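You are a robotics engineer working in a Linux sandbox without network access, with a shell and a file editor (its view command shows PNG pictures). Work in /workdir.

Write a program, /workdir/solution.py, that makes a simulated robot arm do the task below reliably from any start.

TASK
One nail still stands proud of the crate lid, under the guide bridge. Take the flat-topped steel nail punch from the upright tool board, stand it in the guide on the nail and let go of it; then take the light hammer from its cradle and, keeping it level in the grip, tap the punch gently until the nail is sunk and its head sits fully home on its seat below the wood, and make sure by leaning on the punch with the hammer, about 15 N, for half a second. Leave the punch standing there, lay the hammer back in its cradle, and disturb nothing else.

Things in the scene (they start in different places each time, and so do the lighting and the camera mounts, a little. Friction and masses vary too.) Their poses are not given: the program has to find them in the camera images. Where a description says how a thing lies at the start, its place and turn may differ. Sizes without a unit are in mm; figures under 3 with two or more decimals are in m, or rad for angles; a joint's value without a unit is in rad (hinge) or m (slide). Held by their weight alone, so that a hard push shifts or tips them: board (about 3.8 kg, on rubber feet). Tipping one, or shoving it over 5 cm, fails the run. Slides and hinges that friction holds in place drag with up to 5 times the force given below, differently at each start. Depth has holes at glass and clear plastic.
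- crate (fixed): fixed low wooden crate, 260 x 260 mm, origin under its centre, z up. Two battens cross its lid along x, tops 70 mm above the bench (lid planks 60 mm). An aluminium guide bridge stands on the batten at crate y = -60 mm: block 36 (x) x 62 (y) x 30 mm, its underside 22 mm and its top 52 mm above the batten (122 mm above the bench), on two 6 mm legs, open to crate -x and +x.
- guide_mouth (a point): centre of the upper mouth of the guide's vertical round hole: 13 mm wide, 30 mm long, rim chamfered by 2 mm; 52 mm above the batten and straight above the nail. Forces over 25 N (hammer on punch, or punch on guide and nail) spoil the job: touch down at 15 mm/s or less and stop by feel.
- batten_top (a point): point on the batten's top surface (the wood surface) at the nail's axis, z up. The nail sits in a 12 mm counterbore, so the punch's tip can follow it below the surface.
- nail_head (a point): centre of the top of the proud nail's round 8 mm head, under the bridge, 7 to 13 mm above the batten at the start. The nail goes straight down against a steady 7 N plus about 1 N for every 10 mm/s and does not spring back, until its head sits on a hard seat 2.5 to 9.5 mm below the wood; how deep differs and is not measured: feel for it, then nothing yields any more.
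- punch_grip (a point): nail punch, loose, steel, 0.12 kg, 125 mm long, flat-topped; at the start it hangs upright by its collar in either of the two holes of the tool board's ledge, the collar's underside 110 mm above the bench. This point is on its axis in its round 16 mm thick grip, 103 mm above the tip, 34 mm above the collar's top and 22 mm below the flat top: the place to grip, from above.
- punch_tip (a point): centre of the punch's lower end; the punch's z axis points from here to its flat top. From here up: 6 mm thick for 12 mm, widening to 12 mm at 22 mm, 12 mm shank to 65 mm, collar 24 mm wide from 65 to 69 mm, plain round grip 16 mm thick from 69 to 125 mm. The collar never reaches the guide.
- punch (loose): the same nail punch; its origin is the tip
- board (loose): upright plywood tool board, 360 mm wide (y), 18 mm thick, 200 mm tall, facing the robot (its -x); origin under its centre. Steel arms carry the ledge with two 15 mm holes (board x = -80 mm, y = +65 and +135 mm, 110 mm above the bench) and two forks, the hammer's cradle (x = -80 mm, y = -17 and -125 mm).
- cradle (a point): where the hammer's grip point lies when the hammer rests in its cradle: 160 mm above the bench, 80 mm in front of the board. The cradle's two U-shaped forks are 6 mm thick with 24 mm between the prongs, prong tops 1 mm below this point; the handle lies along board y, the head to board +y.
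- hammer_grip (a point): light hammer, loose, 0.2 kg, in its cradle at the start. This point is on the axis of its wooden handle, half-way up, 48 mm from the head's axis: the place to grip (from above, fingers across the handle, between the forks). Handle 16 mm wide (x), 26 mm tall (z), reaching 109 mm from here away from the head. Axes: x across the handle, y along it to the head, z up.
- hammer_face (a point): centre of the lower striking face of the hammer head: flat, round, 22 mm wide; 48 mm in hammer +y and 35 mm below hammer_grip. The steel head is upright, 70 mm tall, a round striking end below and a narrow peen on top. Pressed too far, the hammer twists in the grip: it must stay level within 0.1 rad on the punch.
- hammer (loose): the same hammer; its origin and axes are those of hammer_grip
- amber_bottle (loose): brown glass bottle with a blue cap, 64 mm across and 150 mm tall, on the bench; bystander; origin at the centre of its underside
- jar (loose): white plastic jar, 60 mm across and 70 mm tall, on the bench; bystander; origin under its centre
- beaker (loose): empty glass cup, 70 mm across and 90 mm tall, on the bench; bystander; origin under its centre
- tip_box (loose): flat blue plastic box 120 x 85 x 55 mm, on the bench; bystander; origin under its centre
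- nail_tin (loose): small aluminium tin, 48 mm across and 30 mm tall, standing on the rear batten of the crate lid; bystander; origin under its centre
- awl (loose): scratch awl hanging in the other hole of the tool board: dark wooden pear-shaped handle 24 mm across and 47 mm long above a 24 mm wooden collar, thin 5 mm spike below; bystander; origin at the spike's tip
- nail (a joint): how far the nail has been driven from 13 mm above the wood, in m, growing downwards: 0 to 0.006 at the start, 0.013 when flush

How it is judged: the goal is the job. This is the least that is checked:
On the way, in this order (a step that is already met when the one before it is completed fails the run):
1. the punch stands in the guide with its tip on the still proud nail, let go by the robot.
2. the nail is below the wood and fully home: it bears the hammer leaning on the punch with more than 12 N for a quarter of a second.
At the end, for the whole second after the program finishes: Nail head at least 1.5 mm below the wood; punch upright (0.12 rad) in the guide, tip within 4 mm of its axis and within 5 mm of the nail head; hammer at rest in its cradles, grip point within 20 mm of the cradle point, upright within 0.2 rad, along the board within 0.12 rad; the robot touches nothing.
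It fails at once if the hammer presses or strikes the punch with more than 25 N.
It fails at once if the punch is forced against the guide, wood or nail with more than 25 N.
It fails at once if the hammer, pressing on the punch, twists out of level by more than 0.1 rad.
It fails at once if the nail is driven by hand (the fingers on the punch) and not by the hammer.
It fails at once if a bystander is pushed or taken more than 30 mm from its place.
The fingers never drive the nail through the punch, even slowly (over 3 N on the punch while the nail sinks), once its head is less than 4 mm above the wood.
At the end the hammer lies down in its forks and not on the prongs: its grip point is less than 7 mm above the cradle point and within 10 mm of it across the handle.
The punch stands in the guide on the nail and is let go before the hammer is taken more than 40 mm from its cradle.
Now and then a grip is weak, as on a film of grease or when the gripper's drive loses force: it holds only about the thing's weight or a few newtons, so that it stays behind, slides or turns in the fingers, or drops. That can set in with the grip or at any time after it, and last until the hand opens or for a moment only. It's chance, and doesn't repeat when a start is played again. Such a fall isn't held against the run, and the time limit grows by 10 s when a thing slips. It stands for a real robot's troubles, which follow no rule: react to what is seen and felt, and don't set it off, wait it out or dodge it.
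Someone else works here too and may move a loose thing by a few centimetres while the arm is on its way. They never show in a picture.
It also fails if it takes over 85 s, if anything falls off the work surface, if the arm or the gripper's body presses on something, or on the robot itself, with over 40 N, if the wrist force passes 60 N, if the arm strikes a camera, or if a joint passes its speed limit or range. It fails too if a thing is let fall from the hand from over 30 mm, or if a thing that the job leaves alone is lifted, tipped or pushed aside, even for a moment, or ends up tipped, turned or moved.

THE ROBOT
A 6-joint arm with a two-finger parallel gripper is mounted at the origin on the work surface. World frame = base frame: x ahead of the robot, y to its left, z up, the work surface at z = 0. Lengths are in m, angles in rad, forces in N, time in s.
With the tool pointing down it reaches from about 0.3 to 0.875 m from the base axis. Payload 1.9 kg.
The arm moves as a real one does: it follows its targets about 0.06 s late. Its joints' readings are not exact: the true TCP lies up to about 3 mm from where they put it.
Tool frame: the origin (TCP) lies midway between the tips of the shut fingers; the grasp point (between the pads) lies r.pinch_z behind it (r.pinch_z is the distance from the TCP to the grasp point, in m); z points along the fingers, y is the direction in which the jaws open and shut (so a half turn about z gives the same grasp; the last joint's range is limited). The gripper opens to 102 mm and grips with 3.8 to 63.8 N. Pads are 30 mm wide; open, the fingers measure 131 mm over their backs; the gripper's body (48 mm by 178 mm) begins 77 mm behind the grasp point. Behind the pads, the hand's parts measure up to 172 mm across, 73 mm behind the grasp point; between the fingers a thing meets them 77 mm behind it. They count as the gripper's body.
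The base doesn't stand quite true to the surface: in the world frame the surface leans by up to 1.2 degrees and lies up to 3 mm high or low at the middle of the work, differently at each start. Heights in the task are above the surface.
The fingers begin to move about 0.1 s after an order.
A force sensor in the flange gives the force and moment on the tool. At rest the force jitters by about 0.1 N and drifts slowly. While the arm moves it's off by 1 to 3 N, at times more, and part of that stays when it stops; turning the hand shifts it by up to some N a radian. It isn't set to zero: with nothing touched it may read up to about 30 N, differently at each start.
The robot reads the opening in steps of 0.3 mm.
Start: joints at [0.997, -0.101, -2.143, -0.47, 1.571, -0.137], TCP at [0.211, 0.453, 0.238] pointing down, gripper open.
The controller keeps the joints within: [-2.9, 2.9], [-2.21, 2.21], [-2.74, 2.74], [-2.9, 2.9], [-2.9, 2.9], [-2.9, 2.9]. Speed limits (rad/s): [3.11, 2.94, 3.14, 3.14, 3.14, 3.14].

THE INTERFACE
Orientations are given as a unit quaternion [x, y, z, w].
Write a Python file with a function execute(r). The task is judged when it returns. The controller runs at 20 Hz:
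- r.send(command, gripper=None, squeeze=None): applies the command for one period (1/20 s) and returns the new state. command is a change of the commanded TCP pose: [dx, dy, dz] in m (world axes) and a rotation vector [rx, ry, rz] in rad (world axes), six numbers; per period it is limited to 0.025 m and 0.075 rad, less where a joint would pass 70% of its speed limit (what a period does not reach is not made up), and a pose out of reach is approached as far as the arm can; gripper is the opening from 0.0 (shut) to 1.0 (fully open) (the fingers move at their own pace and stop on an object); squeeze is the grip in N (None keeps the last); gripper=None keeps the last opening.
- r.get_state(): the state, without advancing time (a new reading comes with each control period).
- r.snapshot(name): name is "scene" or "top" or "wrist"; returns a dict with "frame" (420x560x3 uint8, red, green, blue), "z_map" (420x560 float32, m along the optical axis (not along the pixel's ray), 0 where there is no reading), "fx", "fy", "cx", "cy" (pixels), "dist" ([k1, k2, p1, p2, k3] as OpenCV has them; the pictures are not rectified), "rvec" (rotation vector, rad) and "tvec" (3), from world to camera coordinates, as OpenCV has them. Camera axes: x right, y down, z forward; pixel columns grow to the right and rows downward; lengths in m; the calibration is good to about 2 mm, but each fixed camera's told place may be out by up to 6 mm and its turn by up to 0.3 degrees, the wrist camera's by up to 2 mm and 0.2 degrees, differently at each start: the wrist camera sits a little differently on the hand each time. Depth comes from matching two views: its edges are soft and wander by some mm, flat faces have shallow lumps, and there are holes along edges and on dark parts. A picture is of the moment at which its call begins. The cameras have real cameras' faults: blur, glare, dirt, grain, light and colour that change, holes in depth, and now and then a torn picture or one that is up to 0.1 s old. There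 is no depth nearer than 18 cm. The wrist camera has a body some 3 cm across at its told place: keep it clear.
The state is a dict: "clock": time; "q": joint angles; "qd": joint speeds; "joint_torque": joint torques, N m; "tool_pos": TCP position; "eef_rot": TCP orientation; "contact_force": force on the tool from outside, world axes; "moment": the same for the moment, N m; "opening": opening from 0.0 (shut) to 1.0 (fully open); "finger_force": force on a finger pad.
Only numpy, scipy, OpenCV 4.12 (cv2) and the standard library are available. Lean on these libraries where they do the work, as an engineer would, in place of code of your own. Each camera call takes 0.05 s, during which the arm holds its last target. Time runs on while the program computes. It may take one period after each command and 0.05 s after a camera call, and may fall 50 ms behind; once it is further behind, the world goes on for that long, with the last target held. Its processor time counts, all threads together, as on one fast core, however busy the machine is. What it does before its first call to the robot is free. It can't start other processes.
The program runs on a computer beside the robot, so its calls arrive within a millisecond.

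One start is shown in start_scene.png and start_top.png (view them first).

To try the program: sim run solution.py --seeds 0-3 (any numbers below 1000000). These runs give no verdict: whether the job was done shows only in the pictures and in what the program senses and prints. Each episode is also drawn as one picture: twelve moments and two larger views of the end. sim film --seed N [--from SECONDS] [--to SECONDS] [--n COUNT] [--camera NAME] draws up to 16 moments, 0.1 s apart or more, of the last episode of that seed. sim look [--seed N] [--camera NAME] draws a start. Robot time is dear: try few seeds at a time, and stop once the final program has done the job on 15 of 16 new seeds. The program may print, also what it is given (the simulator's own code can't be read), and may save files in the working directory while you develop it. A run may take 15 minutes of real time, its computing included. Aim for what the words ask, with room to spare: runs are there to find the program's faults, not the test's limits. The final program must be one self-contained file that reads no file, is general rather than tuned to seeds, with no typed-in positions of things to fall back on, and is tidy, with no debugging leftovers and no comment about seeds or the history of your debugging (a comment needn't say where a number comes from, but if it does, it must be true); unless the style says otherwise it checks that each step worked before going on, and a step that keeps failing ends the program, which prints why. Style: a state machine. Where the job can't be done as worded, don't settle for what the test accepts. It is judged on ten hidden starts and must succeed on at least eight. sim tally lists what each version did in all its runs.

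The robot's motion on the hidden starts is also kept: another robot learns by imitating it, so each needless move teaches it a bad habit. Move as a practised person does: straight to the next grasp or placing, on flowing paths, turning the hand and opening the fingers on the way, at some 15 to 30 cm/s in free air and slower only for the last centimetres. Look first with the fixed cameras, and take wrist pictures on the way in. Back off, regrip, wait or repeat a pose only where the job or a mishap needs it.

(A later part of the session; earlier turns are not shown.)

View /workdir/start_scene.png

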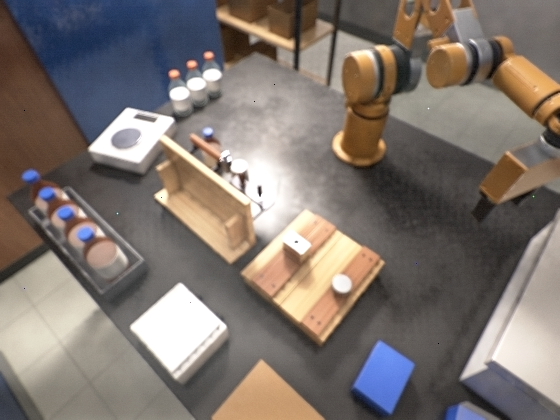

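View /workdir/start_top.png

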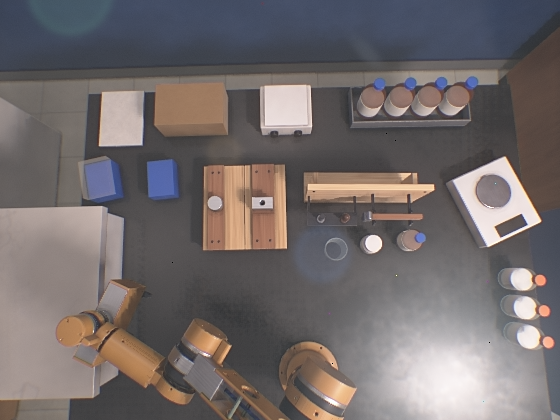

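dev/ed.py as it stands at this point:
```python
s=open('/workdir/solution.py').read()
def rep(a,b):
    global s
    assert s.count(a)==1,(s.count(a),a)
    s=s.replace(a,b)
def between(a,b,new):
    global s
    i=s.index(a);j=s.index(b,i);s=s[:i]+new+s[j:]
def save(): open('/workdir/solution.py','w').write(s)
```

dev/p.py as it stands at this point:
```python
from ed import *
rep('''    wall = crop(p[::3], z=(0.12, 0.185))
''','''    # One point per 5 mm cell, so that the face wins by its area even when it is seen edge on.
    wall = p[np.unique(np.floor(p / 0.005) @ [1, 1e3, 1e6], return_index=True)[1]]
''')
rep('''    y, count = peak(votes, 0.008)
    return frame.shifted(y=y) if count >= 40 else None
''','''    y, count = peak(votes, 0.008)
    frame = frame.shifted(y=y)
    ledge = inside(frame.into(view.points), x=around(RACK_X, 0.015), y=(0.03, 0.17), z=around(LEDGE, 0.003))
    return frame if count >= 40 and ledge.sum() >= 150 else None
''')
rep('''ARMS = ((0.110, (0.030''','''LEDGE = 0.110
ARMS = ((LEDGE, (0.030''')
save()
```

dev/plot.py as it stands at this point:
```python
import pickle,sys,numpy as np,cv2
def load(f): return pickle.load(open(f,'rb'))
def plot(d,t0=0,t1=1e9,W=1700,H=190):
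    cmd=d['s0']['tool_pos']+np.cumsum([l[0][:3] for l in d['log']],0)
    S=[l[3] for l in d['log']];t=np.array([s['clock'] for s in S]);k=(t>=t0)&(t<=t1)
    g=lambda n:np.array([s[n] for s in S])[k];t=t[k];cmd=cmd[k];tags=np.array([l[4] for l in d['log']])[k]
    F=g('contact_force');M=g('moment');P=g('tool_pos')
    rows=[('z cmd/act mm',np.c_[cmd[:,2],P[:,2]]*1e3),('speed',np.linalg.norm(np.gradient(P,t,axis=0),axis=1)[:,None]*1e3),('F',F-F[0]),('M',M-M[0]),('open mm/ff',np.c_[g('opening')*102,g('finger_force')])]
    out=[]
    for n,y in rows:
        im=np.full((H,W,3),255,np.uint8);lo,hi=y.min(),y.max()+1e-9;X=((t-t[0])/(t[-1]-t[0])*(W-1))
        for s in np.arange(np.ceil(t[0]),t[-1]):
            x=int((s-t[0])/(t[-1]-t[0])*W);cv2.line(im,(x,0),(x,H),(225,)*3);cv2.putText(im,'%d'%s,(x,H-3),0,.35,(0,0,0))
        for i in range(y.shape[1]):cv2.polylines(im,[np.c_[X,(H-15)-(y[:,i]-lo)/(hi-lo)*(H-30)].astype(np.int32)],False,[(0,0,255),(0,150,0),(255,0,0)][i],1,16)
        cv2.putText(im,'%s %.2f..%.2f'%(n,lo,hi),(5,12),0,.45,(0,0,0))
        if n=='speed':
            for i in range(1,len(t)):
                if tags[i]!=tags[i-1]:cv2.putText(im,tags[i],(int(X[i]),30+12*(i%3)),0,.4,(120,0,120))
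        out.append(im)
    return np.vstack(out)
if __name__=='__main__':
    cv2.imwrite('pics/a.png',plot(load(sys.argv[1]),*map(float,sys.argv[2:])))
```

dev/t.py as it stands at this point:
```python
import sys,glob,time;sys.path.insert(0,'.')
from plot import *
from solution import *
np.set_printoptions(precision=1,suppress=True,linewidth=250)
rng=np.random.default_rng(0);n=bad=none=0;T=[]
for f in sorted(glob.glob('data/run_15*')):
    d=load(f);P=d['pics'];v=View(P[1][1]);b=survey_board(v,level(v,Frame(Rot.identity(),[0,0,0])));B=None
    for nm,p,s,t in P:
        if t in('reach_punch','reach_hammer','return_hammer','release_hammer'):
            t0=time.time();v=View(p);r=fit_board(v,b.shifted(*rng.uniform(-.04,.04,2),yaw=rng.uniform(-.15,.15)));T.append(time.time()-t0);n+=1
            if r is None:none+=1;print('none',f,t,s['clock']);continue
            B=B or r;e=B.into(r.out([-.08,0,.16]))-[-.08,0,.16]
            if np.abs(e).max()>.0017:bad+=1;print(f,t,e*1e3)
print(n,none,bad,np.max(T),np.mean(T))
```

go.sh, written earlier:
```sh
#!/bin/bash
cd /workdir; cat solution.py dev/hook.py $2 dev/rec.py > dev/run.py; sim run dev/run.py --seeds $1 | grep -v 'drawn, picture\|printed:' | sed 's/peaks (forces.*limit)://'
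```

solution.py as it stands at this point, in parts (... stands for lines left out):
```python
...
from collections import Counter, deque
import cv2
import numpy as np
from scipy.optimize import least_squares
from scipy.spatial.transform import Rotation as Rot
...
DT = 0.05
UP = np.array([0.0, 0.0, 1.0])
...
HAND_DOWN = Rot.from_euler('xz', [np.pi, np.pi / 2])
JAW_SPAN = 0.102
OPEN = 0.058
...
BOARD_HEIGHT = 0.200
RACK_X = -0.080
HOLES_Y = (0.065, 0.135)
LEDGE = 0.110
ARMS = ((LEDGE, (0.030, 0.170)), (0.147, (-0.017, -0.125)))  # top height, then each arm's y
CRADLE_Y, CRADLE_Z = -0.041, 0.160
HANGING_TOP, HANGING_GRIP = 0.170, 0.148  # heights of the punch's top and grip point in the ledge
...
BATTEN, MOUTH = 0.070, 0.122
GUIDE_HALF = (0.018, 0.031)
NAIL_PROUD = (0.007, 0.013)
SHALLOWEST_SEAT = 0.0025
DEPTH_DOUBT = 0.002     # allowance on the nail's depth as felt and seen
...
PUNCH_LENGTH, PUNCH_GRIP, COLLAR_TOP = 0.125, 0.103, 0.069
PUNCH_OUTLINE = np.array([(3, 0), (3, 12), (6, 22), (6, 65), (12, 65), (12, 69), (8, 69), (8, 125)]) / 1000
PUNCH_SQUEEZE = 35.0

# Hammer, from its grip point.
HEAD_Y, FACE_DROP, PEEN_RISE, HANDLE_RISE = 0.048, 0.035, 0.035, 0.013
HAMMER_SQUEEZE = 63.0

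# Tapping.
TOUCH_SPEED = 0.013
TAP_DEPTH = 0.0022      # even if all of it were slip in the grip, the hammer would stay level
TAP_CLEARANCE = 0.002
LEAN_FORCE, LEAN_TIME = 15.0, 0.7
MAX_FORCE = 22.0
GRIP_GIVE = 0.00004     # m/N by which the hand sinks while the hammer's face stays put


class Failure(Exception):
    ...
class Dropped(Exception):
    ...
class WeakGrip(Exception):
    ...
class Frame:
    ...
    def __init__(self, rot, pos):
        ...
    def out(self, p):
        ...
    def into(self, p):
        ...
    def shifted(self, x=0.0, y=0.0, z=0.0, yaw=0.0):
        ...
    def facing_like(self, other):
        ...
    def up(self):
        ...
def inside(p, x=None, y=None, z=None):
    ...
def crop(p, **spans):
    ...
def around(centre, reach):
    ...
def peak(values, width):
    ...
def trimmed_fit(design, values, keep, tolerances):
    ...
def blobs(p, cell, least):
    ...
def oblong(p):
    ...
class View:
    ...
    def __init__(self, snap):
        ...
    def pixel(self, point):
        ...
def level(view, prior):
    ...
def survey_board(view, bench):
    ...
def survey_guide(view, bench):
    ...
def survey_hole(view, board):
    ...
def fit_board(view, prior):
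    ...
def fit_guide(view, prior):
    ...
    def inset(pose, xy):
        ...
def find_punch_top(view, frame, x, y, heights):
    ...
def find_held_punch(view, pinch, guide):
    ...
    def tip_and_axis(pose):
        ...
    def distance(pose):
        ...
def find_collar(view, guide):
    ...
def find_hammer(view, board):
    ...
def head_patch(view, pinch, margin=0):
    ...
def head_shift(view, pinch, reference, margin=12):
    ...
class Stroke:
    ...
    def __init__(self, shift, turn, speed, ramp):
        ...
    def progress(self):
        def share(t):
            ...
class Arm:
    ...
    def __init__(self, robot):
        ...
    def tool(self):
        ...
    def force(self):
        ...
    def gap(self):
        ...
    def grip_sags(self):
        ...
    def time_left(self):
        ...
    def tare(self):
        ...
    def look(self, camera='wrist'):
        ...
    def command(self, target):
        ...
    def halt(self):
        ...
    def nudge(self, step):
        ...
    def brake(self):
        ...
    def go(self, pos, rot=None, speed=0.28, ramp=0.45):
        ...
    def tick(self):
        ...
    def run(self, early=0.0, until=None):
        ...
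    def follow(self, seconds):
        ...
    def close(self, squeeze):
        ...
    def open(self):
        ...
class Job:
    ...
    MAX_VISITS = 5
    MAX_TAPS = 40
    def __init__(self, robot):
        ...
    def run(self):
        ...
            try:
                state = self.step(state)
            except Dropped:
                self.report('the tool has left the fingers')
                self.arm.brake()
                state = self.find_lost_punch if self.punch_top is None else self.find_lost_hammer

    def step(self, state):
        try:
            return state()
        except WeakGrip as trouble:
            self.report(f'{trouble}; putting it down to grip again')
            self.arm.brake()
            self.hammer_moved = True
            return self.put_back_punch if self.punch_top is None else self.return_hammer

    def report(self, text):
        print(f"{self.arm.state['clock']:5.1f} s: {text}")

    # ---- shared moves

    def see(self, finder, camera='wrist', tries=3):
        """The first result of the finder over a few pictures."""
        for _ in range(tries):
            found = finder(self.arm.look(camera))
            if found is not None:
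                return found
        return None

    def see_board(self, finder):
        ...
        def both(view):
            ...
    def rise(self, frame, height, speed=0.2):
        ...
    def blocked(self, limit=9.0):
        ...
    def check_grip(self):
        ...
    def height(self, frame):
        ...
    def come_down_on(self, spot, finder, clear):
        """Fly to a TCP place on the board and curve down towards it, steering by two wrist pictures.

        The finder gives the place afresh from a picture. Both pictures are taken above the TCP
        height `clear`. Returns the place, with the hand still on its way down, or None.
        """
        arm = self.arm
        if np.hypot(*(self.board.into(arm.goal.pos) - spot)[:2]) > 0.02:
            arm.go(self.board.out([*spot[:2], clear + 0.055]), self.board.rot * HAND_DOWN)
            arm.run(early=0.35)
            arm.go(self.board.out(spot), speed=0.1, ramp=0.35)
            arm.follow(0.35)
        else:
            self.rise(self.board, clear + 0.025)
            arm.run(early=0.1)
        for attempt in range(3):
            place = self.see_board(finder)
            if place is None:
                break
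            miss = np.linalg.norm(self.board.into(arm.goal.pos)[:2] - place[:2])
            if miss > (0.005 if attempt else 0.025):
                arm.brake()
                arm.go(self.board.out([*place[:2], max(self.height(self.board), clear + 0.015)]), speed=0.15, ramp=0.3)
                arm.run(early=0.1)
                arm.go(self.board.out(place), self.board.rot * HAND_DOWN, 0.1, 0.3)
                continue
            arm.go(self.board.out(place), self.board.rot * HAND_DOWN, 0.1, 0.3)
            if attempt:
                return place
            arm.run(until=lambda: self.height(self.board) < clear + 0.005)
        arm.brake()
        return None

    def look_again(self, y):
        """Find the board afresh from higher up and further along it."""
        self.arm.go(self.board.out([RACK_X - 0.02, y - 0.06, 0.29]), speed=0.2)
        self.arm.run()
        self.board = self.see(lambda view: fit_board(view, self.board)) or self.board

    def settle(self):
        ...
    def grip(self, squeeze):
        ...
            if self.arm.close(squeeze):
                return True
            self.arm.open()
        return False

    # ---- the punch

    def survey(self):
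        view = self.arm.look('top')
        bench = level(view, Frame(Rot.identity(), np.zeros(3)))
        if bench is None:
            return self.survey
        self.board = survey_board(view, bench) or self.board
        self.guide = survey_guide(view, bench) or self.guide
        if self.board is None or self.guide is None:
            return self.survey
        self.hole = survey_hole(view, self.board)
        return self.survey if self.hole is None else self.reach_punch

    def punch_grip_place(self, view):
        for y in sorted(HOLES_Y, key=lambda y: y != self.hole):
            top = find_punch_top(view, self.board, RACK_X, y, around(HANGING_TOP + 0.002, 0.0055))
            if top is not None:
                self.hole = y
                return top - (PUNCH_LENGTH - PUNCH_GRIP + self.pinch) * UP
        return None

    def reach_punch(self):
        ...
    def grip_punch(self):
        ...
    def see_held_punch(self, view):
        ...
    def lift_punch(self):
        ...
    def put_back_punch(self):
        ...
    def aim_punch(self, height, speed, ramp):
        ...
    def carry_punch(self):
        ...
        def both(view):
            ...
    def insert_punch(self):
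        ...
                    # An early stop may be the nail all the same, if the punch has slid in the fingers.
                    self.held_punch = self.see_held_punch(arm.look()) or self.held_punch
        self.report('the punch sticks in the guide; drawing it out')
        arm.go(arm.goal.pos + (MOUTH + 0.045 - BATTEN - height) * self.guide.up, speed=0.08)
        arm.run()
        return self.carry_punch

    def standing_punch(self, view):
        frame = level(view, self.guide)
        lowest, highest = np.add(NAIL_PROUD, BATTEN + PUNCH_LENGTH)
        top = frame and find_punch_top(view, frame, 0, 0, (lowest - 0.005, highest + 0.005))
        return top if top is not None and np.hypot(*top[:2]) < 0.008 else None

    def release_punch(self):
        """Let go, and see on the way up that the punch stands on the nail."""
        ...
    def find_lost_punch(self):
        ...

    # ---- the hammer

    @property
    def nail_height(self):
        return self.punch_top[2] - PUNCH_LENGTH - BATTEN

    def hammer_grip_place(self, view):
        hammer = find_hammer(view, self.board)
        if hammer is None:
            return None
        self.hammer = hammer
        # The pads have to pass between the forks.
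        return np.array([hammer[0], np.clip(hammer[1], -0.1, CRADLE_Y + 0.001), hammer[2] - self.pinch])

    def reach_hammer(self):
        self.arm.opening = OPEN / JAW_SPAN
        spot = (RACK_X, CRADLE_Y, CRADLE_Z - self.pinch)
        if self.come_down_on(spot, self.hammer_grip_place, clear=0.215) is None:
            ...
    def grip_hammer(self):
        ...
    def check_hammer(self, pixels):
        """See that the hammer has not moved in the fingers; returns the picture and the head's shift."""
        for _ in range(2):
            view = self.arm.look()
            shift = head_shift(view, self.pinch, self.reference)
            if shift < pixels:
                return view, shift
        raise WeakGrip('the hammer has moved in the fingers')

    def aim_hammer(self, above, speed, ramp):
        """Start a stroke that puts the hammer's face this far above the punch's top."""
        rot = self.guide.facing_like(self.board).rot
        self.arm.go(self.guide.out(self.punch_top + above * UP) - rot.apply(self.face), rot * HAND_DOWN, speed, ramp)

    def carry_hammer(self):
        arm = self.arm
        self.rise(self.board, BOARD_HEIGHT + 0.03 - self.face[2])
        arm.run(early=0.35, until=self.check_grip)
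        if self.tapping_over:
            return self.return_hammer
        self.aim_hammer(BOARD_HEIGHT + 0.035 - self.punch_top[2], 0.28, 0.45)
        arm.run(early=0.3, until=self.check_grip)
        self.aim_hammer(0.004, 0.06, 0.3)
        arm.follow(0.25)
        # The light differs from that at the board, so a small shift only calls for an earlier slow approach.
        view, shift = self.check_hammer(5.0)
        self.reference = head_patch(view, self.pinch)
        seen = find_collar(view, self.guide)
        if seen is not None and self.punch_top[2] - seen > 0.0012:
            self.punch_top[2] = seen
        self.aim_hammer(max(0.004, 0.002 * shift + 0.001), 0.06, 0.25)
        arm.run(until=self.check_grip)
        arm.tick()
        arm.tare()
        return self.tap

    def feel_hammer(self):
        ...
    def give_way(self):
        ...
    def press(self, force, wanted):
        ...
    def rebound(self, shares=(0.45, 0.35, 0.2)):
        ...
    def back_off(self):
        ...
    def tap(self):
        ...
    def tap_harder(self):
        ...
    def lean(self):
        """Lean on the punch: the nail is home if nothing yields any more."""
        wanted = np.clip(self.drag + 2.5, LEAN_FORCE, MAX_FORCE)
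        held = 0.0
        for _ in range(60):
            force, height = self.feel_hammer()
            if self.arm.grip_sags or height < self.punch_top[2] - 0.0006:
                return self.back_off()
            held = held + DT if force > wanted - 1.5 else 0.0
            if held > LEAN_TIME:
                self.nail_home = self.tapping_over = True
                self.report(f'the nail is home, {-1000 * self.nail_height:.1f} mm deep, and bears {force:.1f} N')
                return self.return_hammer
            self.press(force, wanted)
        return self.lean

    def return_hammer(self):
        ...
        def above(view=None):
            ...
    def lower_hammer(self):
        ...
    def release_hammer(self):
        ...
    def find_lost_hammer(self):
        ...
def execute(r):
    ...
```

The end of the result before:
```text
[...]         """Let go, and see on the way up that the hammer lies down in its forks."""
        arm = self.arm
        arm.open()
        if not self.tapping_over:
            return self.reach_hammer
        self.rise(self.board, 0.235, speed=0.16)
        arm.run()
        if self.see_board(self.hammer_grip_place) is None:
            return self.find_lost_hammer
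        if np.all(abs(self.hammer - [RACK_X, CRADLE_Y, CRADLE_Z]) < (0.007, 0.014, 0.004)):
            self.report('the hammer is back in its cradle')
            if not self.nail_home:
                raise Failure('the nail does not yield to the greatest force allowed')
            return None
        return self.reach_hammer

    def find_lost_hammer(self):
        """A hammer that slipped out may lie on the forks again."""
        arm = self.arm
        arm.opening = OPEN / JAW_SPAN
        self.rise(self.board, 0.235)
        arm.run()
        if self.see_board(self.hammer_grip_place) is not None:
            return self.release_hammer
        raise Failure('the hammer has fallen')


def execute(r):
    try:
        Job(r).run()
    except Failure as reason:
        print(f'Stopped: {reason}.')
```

```bash
cd /workdir; cat > dev/p.py <<'E'
from ed import *
rep("def see(self, finder, camera='wrist', tries=3):","def see(self, finder, tries=3):")
rep("over a few pictures","over a few wrist pictures")
rep("finder(self.arm.look(camera))","finder(self.arm.look())")
rep("RACK_X - 0.02, y - 0.06","RACK_X - 0.035, y - 0.06")
rep("from higher up and further along it.","from higher up, further out and further along it.")
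rep('''        """Fly to a TCP place on the board and curve down towards it, steering by two wrist pictures.

        The finder gives the place afresh from a picture. Both pictures are taken above the TCP
        height `clear`. Returns the place, with the hand still on its way down, or None.
''','''        """Fly to a TCP place on the board and curve down towards it, steering by wrist pictures.

        The finder gives the place afresh from a picture; the last one is taken at about the TCP
        height `clear`. Returns the place, with the hand still on its way down, or None.
''')
rep('''                arm.go(self.board.out([*place[:2], max(self.height(self.board), clear + 0.015)]), speed=0.15, ramp=0.3)
''','''                safe = max(self.height(self.board), clear + 0.015)
                arm.go(self.board.out([*place[:2], safe]), speed=0.15, ramp=0.3)
''')
rep('''    def step(self, state):
''','''    def step(self, state):
        """Run one state; a weak grip leads to putting the tool back for a fresh one."""
''')
rep('''    def survey(self):
''','''    def survey(self):
        """Find the bench, the board, the guide and the punch's hole with the top camera."""
''')
rep('''    def punch_grip_place(self, view):
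''','''    def punch_grip_place(self, view):
        """The TCP place for gripping the hanging punch, in the board frame."""
''')
rep('''    def hammer_grip_place(self, view):
        hammer = find_hammer(view, self.board)
        if hammer is None:
            return None
        self.hammer = hammer
        # The pads have to pass between the forks.
''','''    def hammer_grip_place(self, view):
        """The TCP place for gripping the hammer between the forks, in the board frame."""
        hammer = find_hammer(view, self.board)
        if hammer is None:
            return None
        self.hammer = hammer
''')
rep('''    def carry_hammer(self):
''','''    def carry_hammer(self):
        """Lift the hammer from its forks and bring its face to just above the punch."""
''')
rep('''        # The light differs from that at the board, so a small shift only calls for an earlier slow approach.
        view, shift''','''        view, shift''')
rep('''        self.aim_hammer(max(0.004''','''        # A small shift may be only the light, so it calls for no more than a longer slow approach.
        self.aim_hammer(max(0.004''')
rep('''    def standing_punch(self, view):
''','''    def standing_punch(self, view):
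        """The punch's top in the guide frame, if it stands in the guide at the height of a proud nail."""
''')
rep("TAP_DEPTH = 0.0022      # even if all of it were slip in the grip, the hammer would stay level","TAP_DEPTH = 0.0022      # small, so that a hammer turning in the grip is noticed while still nearly level")
rep("f'the nail is home, {-1000 * self.nail_height:.1f} mm deep, and bears {force:.1f} N'","f'the nail is home, about {-1000 * self.nail_height:.1f} mm deep, under {force:.1f} N'")
save()
E
python3 dev/p.py; awk 'length>120' solution.py; python3 -c "import solution"; sim run solution.py --seeds 100-107 | grep -v 'printed:' | sed 's/peaks (forces.*limit)://'
```

```text
seed 100: ran (53.5 s)
   {'wrist_N': 14.42, 'joint_speed': 0.27}
     12.0 s: the punch stands on the nail, 12.7 mm above the wood
     18.8 s: the hammer does not meet the punch where it should; putting it down to grip again
     28.6 s: the hammer does not meet the punch where it should; putting it down to grip again
     47.3 s: the nail is home, about 7.0 mm deep, under 15.3 N
     52.2 s: the hammer is back in its cradle
seed 101: ran (41.05 s)
   {'wrist_N': 15.72, 'joint_speed': 0.31}
     12.2 s: the punch stands on the nail, 11.4 mm above the wood
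     18.9 s: the hammer does not meet the punch where it should; putting it down to grip again
     34.8 s: the nail is home, about 1.6 mm deep, under 14.9 N
     39.8 s: the hammer is back in its cradle
seed 102: ran (34.85 s)
   {'wrist_N': 15.48, 'joint_speed': 0.25}
     11.8 s: the punch stands on the nail, 11.8 mm above the wood
     15.7 s: the grip has lost force; putting it down to grip again
     15.8 s: the tool has left the fingers
     28.4 s: the nail is home, about 1.4 mm deep, under 14.9 N
     33.5 s: the hammer is back in its cradle
seed 103: ran (33.4 s)
   {'wrist_N': 16.03, 'joint_speed': 0.29}
     12.2 s: the punch stands on the nail, 12.3 mm above the wood
     27.0 s: the nail is home, about 5.3 mm deep, under 15.0 N
     32.1 s: the hammer is back in its cradle
seed 104: ran (34.75 s)
   {'wrist_N': 14.88, 'joint_speed': 0.26}
     13.0 s: the punch stands on the nail, 7.3 mm above the wood
     16.8 s: the grip has lost force; putting it down to grip again
     16.9 s: the tool has left the fingers
     28.4 s: the nail is home, about 4.6 mm deep, under 15.2 N
     33.5 s: the hammer is back in its cradle
seed 105: ran (31.4 s)
   {'wrist_N': 15.26, 'joint_speed': 0.28}
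     13.1 s: the punch stands on the nail, 7.7 mm above the wood
     24.8 s: the nail is home, about 1.5 mm deep, under 14.9 N
     30.1 s: the hammer is back in its cradle
seed 106: ran (37.1 s)
   {'wrist_N': 15.86, 'joint_speed': 0.29}
     12.6 s: the punch stands on the nail, 12.1 mm above the wood
     16.5 s: the grip has lost force; putting it down to grip again
     16.6 s: the tool has left the fingers
     30.6 s: the nail is home, about 7.0 mm deep, under 14.7 N
     35.8 s: the hammer is back in its cradle
seed 107: ran (34.6 s)
   {'wrist_N': 14.64, 'joint_speed': 0.26}
     13.1 s: the punch stands on the nail, 10.6 mm above the wood
     28.0 s: the nail is home, about 6.0 mm deep, under 16.0 N
     33.3 s: the hammer is back in its cradle
seed 100 drawn, picture: /workdir/pics/film_46_100.png
seed 101 drawn, picture: /workdir/pics/film_46_101.png
seed 102 drawn, picture: /workdir/pics/film_46_102.png
seed 103 drawn, picture: /workdir/pics/film_46_103.png
seed 104 drawn, picture: /workdir/pics/film_46_104.png
seed 105 drawn, picture: /workdir/pics/film_46_105.png
seed 106 drawn, picture: /workdir/pics/film_46_106.png
seed 107 drawn, picture: /workdir/pics/film_46_107.png
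8 run
```

```bash
cd /workdir; dev/go.sh 100-101; sim look --seed 16 --camera x 2>&1 | tail -2; cat > dev/t.py <<'E'
import sys,glob;sys.path.insert(0,'.')
from plot import *
from solution import *
im=np.full((1400,1700,3),255,np.uint8);j=0
for x in range(-10,14):cv2.line(im,(int((13-x)*70+30),0),(int((13-x)*70+30),1400),(200,230,200) if x%5 else (255,150,0))
for f in sorted(glob.glob('data/run_1[45]*'))[2:]:
    d=load(f);P=d['pics']
    if not any(l[4]=='lean' for l in d['log']) or sum(p[3]=='grip_hammer' for p in P)>1:continue
    v=View(P[1][1]);be=level(v,Frame(Rot.identity(),[0,0,0]));g=survey_guide(v,be)
    G=fit_guide(View([p for p in P if p[3]=='carry_punch'][-1][1]),g);v=View([p for p in P if p[3]=='release_punch'][-1][1]);top=find_punch_top(v,level(v,G),0,0,(.19,.22))
    S=[l[3] for l in d['log'] if l[4] in('tap','lean')];z=np.array([s['tool_pos'][2] for s in S]);F=np.array([s['contact_force'][2] for s in S]);F-=F[0]
    h=(z-z[np.argmax(F>9)]+top[2]-.195)*1e3;k=F>8
    cv2.polylines(im,[np.c_[(13-h[k])*70+30,120+55*j-F[k]*7].astype(np.int32)],False,(0,0,0));j+=1
    print(f,'%.1f'%h.min(),G.pos.round(3),G.rot.as_rotvec().round(3),(top[:2]*1e3).round(1))
cv2.imwrite('pics/a.png',im)
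E
python3 dev/t.py
```

View /workdir/pics/a.png

```text
seed 100: ran (34.65 s, 0.05 s of it while the program computed)
   {'wrist_N': 16.73, 'joint_speed': 0.27}
        held [-1.5 -0.  92.3] -0.001
     12.0 s: the punch stands on the nail, 12.7 mm above the wood
        collar carry_hammer 12.8
        touch offset -0.3
        collar tap -1.1
        lean 24.3 drag 12.3 tapforce 16.3 nail -1.2 face [ -0.   47.6 -24.7]
        collar tap -6.9
        lean 27.4 drag 12.8 tapforce 16.8 nail -7.0 face [ -0.   47.6 -24.7]
     28.4 s: the nail is home, about 7.0 mm deep, under 15.0 N
        return_hammer 28.4 drag 12.8 tapforce 16.8 nail -7.0 face [ -0.   47.6 -24.7]
     33.3 s: the hammer is back in its cradle
        hammer [-79.2 -40.6 159.8] shifts [0.2 0.1 0.  0.  0.  0.  0.3 0.  0.1 0.5 0.  0. ]
    /workdir/data/run_157282741.pkl
seed 101: ran (31.05 s, 0.05 s of it while the program computed)
   {'wrist_N': 15.71, 'joint_speed': 0.31}
        SAG True carry_punch 6.0 11.6 15.8
        SAG False carry_punch 6.1 35.0 15.2
        held [-0.5 -0.1 95.9] 0.006
     12.2 s: the punch stands on the nail, 11.4 mm above the wood
        collar carry_hammer 11.5
        touch offset -0.4
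        collar tap -1.8
        lean 23.95 drag 11.3 tapforce 15.3 nail -1.6 face [ -0.   47.6 -24.9]
     24.8 s: the nail is home, about 1.6 mm deep, under 14.9 N
        return_hammer 24.75 drag 11.3 tapforce 15.3 nail -1.6 face [ -0.   47.6 -24.9]
     29.7 s: the hammer is back in its cradle
        hammer [-78.9 -41.3 159.8] shifts [0.8 0.  0.2 0.7 0.4 0.2 0.7 0.6]
    /workdir/data/run_157243812.pkl
2 run
refused: cameras: scene, top, wrist
data/run_148318540.pkl -4.3 [0.549 0.084 0.   ] [ 0.01  -0.025  0.023] [1.1 0. ]
data/run_148328974.pkl -7.1 [0.542 0.12  0.   ] [ 0.023 -0.005 -0.125] [1.5 0.5]
data/run_148330268.pkl -3.1 [0.538 0.16  0.002] [ 0.001  0.006 -0.214] [0.8 1. ]
data/run_148338115.pkl -6.3 [0.53  0.141 0.001] [ 0.021 -0.009 -0.219] [ 1.4 -0.2]
data/run_149163055.pkl -2.1 [ 0.529  0.193 -0.001] [0.002 0.007 0.136] [1.2 0.5]
data/run_149179457.pkl -8.6 [0.507 0.151 0.005] [ 0.022 -0.014 -0.148] [ 1.1 -0.3]
data/run_149192289.pkl -7.1 [0.576 0.139 0.001] [ 0.003 -0.001  0.128] [ 1.3 -0.5]
data/run_149437547.pkl -5.5 [0.483 0.091 0.003] [ 0.012  0.01  -0.188] [ 1.5 -0.4]
data/run_149466059.pkl -9.4 [ 0.572  0.15  -0.003] [ 0.001 -0.017 -0.249] [ 0.7 -1.1]
data/run_151319642.pkl -5.3 [0.521 0.124 0.005] [ 0.008  0.009 -0.057] [2.  0.1]
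data/run_151347792.pkl -4.4 [0.49  0.245 0.   ] [-0.001 -0.016 -0.177] [-0.2 -0.8]
data/run_151359663.pkl -6.0 [0.474 0.206 0.004] [ 0.014  0.006 -0.12 ] [0.7 0.2]
data/run_151570712.pkl -1.9 [ 0.558  0.163 -0.   ] [-0.002 -0.014  0.167] [ 1.1 -0.8]
data/run_151598023.pkl -5.6 [0.55  0.24  0.004] [ 0.02  -0.005 -0.241] [0.9 0.1]
data/run_152721119.pkl -5.0 [0.476 0.141 0.004] [ 0.012 -0.021 -0.238] [ 1.2 -0.5]
data/run_153442618.pkl -1.4 [0.598 0.26  0.002] [-0.002 -0.003 -0.067] [ 0.9 -0.8]
data/run_154891879.pkl -6.5 [0.457 0.194 0.003] [-0.004 -0.014 -0.198] [-0.2 -0.3]
data/run_154892511.pkl -6.5 [0.447 0.131 0.003] [-0.004  0.01  -0.208] [ 0.8 -1.1]
data/run_154900634.pkl -2.2 [ 0.522  0.123 -0.001] [0.002 0.001 0.048] [1.2 0.6]
data/run_157243812.pkl -1.9 [ 0.521  0.151 -0.001] [-0.003 -0.026  0.045] [ 0.8 -0.2]
data/run_157282741.pkl -7.4 [0.502 0.109 0.   ] [ 0.004  0.003 -0.055] [0.3 0.7]
```

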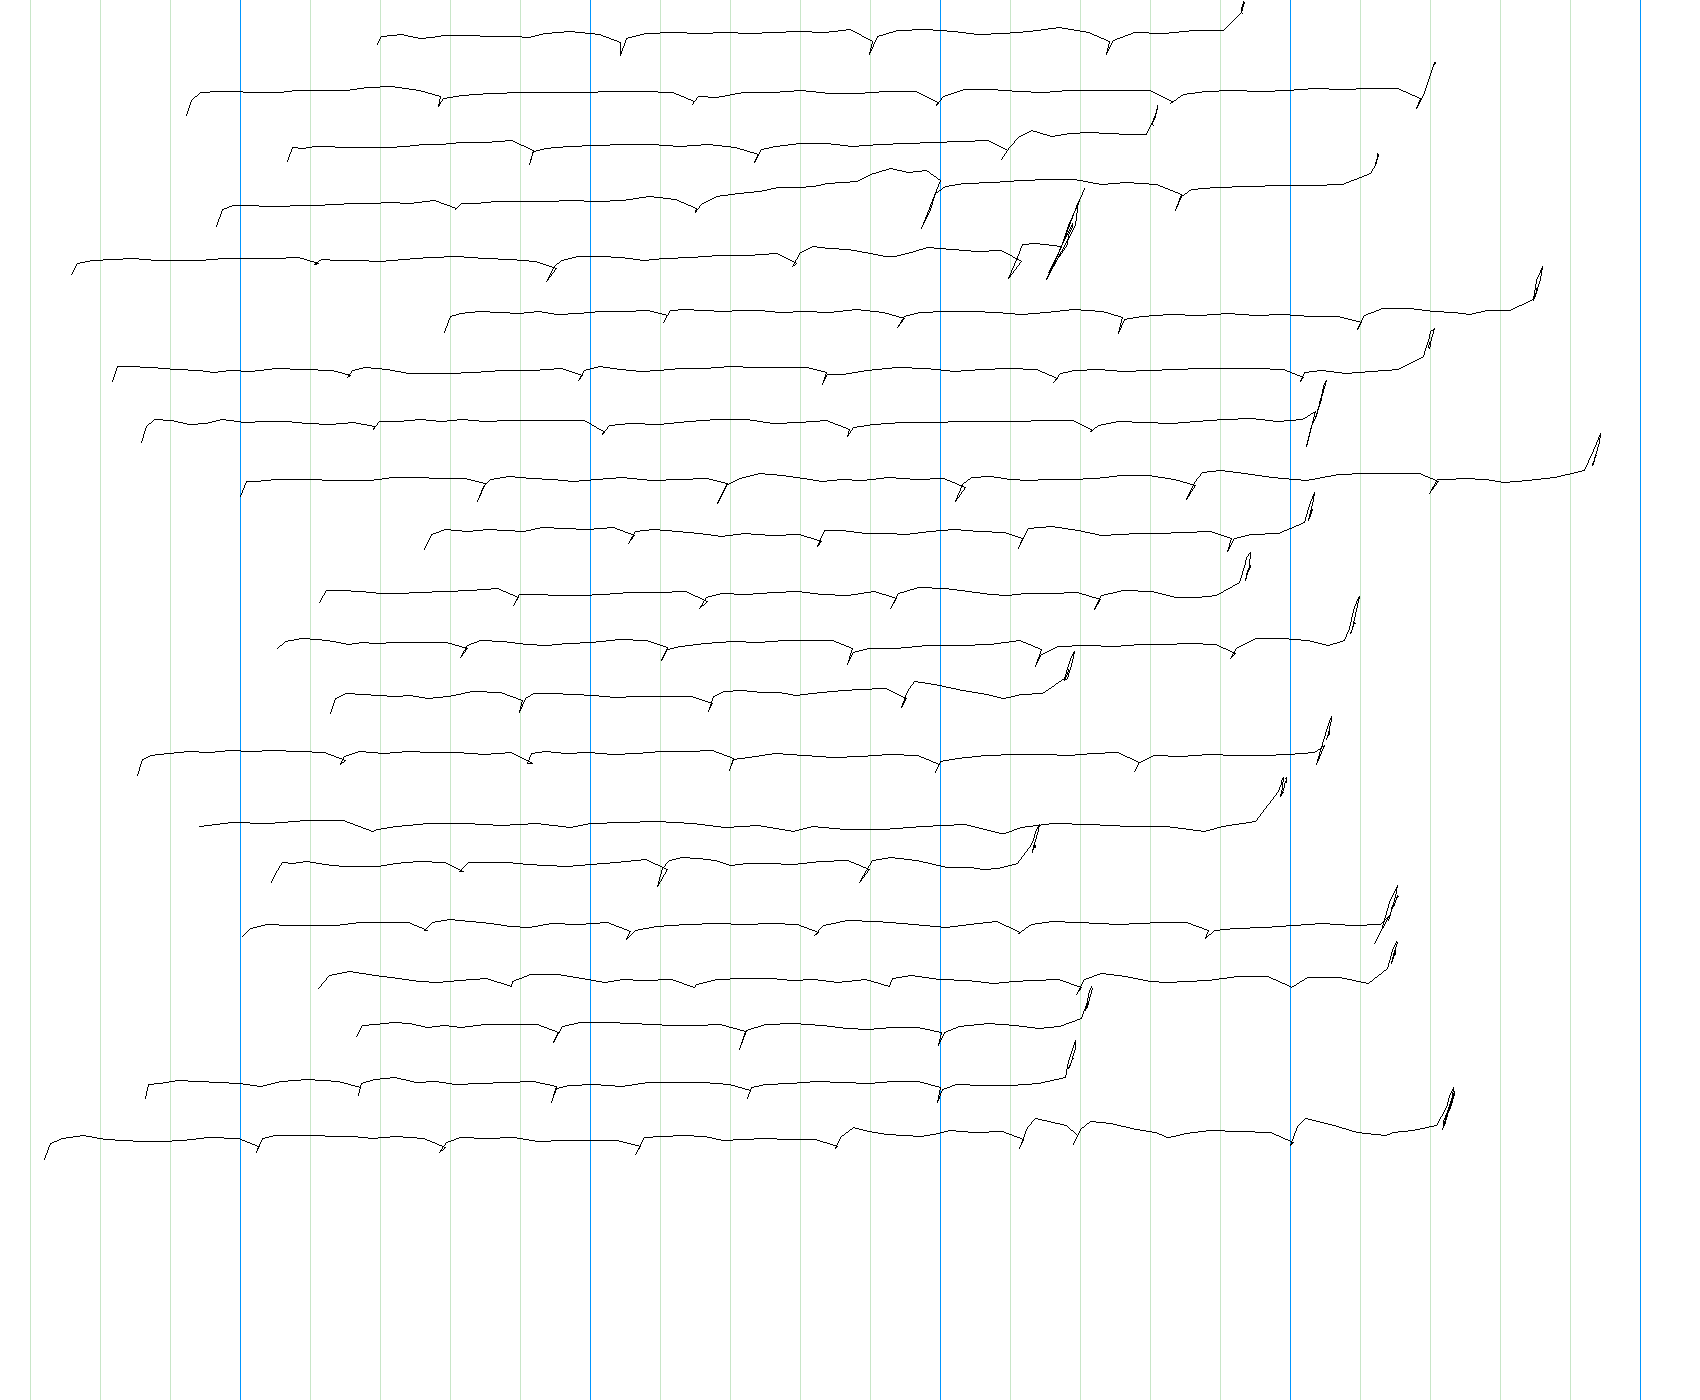

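```bash
cd /workdir; cat > dev/hand.py <<'E'

def release_punch(self):
    a=self.arm;a.squeeze=63;G=self.guide;TAG[0]='hand'
    H=lambda:(G.into(a.tool.out(self.held_punch[0]))-[0,0,.07])*1e3
    def move(F,n,side=(0,0),vmax=.012):
        for k in range(n):
            f=G.rot.inv().apply(a.force);lat=np.clip(.00012*(f[:2]-side),-.0004,.0004)
            a.nudge(G.rot.apply([*lat,-np.clip(.0014*(F-f[2]),-vmax,vmax)*DT]))
        if F>0:print('push',F,side,H().round(2),a.force.round(1),round(a.state['clock'],1))
    move(18,50)
    R0=a.target.rot
    for ax in([1,0,0],[-1,0,0],[0,1,0],[0,-1,0]):
        move(-30,14)
        tip=self.held_punch[0]-[0,0,.035];piv=a.target.out(tip);R=Rot.from_rotvec(G.rot.apply(ax)*.028)*R0
        a.go(piv-R.apply(tip),R,speed=.01,ramp=.3);a.run();print(ax,end=' ');move(18,28)
    move(-30,14);piv=a.target.out(tip);a.go(piv-R0.apply(tip),R0,speed=.01,ramp=.3);a.run()
    move(18,25);move(30,20);move(42,20);move(5,25);move(18,20)
    move(-30,70,vmax=.025)
    a.go(a.goal.pos+.05*G.up,speed=.1);a.run()
    a.go(self.board.out([RACK_X,self.hole,.27]),self.board.rot*HAND_DOWN);a.run();a.follow(.2);self.put_back_punch();self.rise(self.board,.27);a.run()
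    a.opening=1.
    for tilt,dist in((.45,.27),(.3,.25)):
        R=G.rot*Rot.from_euler('y',tilt)*Rot.from_euler('x',np.pi);M=a.tool_in_camera
        camR=R*M.rot.inv();eye=G.out([0,0,.07])-camR.apply([0,-.05,dist]);p=eye+camR.apply(M.pos)
        print(G.into(p))
        if tilt>.4:a.go(G.out([0,0,.28]),G.rot*Rot.from_euler('x',np.pi));a.run()
        a.go(p,R,.1);a.run();a.follow(.3);TAG[0]='side';a.look();a.look();a.look()
    return None
Job.release_punch=release_punch
E
dev/go.sh 101 dev/hand.py
```

```text
seed 101: ran (48.2 s)
   {'wrist_N': 43.3, 'joint_speed': 0.43}
        held [-0.8 -0.4 92.6] 0.005
    push 18 (0, 0) [ 1.46 -0.08 -1.7 ] [-2.3  0.1 19.9] 13.8
    [1, 0, 0] push 18 (0, 0) [ 0.85  0.75 -1.58] [-0.8 -0.1 16.8] 16.4
    [-1, 0, 0] push 18 (0, 0) [ 0.6  -1.48 -1.68] [-0.8  0.1 15.2] 19.1
    [0, 1, 0] push 18 (0, 0) [-0.4 -0.4 -1.7] [-0.9  0.4 16.3] 21.8
    [0, -1, 0] push 18 (0, 0) [ 1.6  -0.29 -1.55] [ 1.2  0.3 15.1] 24.6
    push 18 (0, 0) [ 0.8  -0.52 -1.63] [-0.   0.  16.1] 26.9
    push 30 (0, 0) [ 0.92 -0.5  -1.82] [-0.8 -0.  28. ] 27.9
    push 42 (0, 0) [ 1.21 -0.45 -1.97] [ 0.4  0.7 39.1] 28.9
    push 5 (0, 0) [ 0.17 -0.24 -1.54] [ 1.1 -0.4  8.7] 30.2
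    push 18 (0, 0) [ 0.75 -0.16 -1.71] [-1.1 -0.2 19.5] 31.2
    [-0.00396029 -0.01036322  0.18667386]
    [-0.03221003 -0.01035469  0.16797642]
    /workdir/data/run_158184623.pkl
1 run
```

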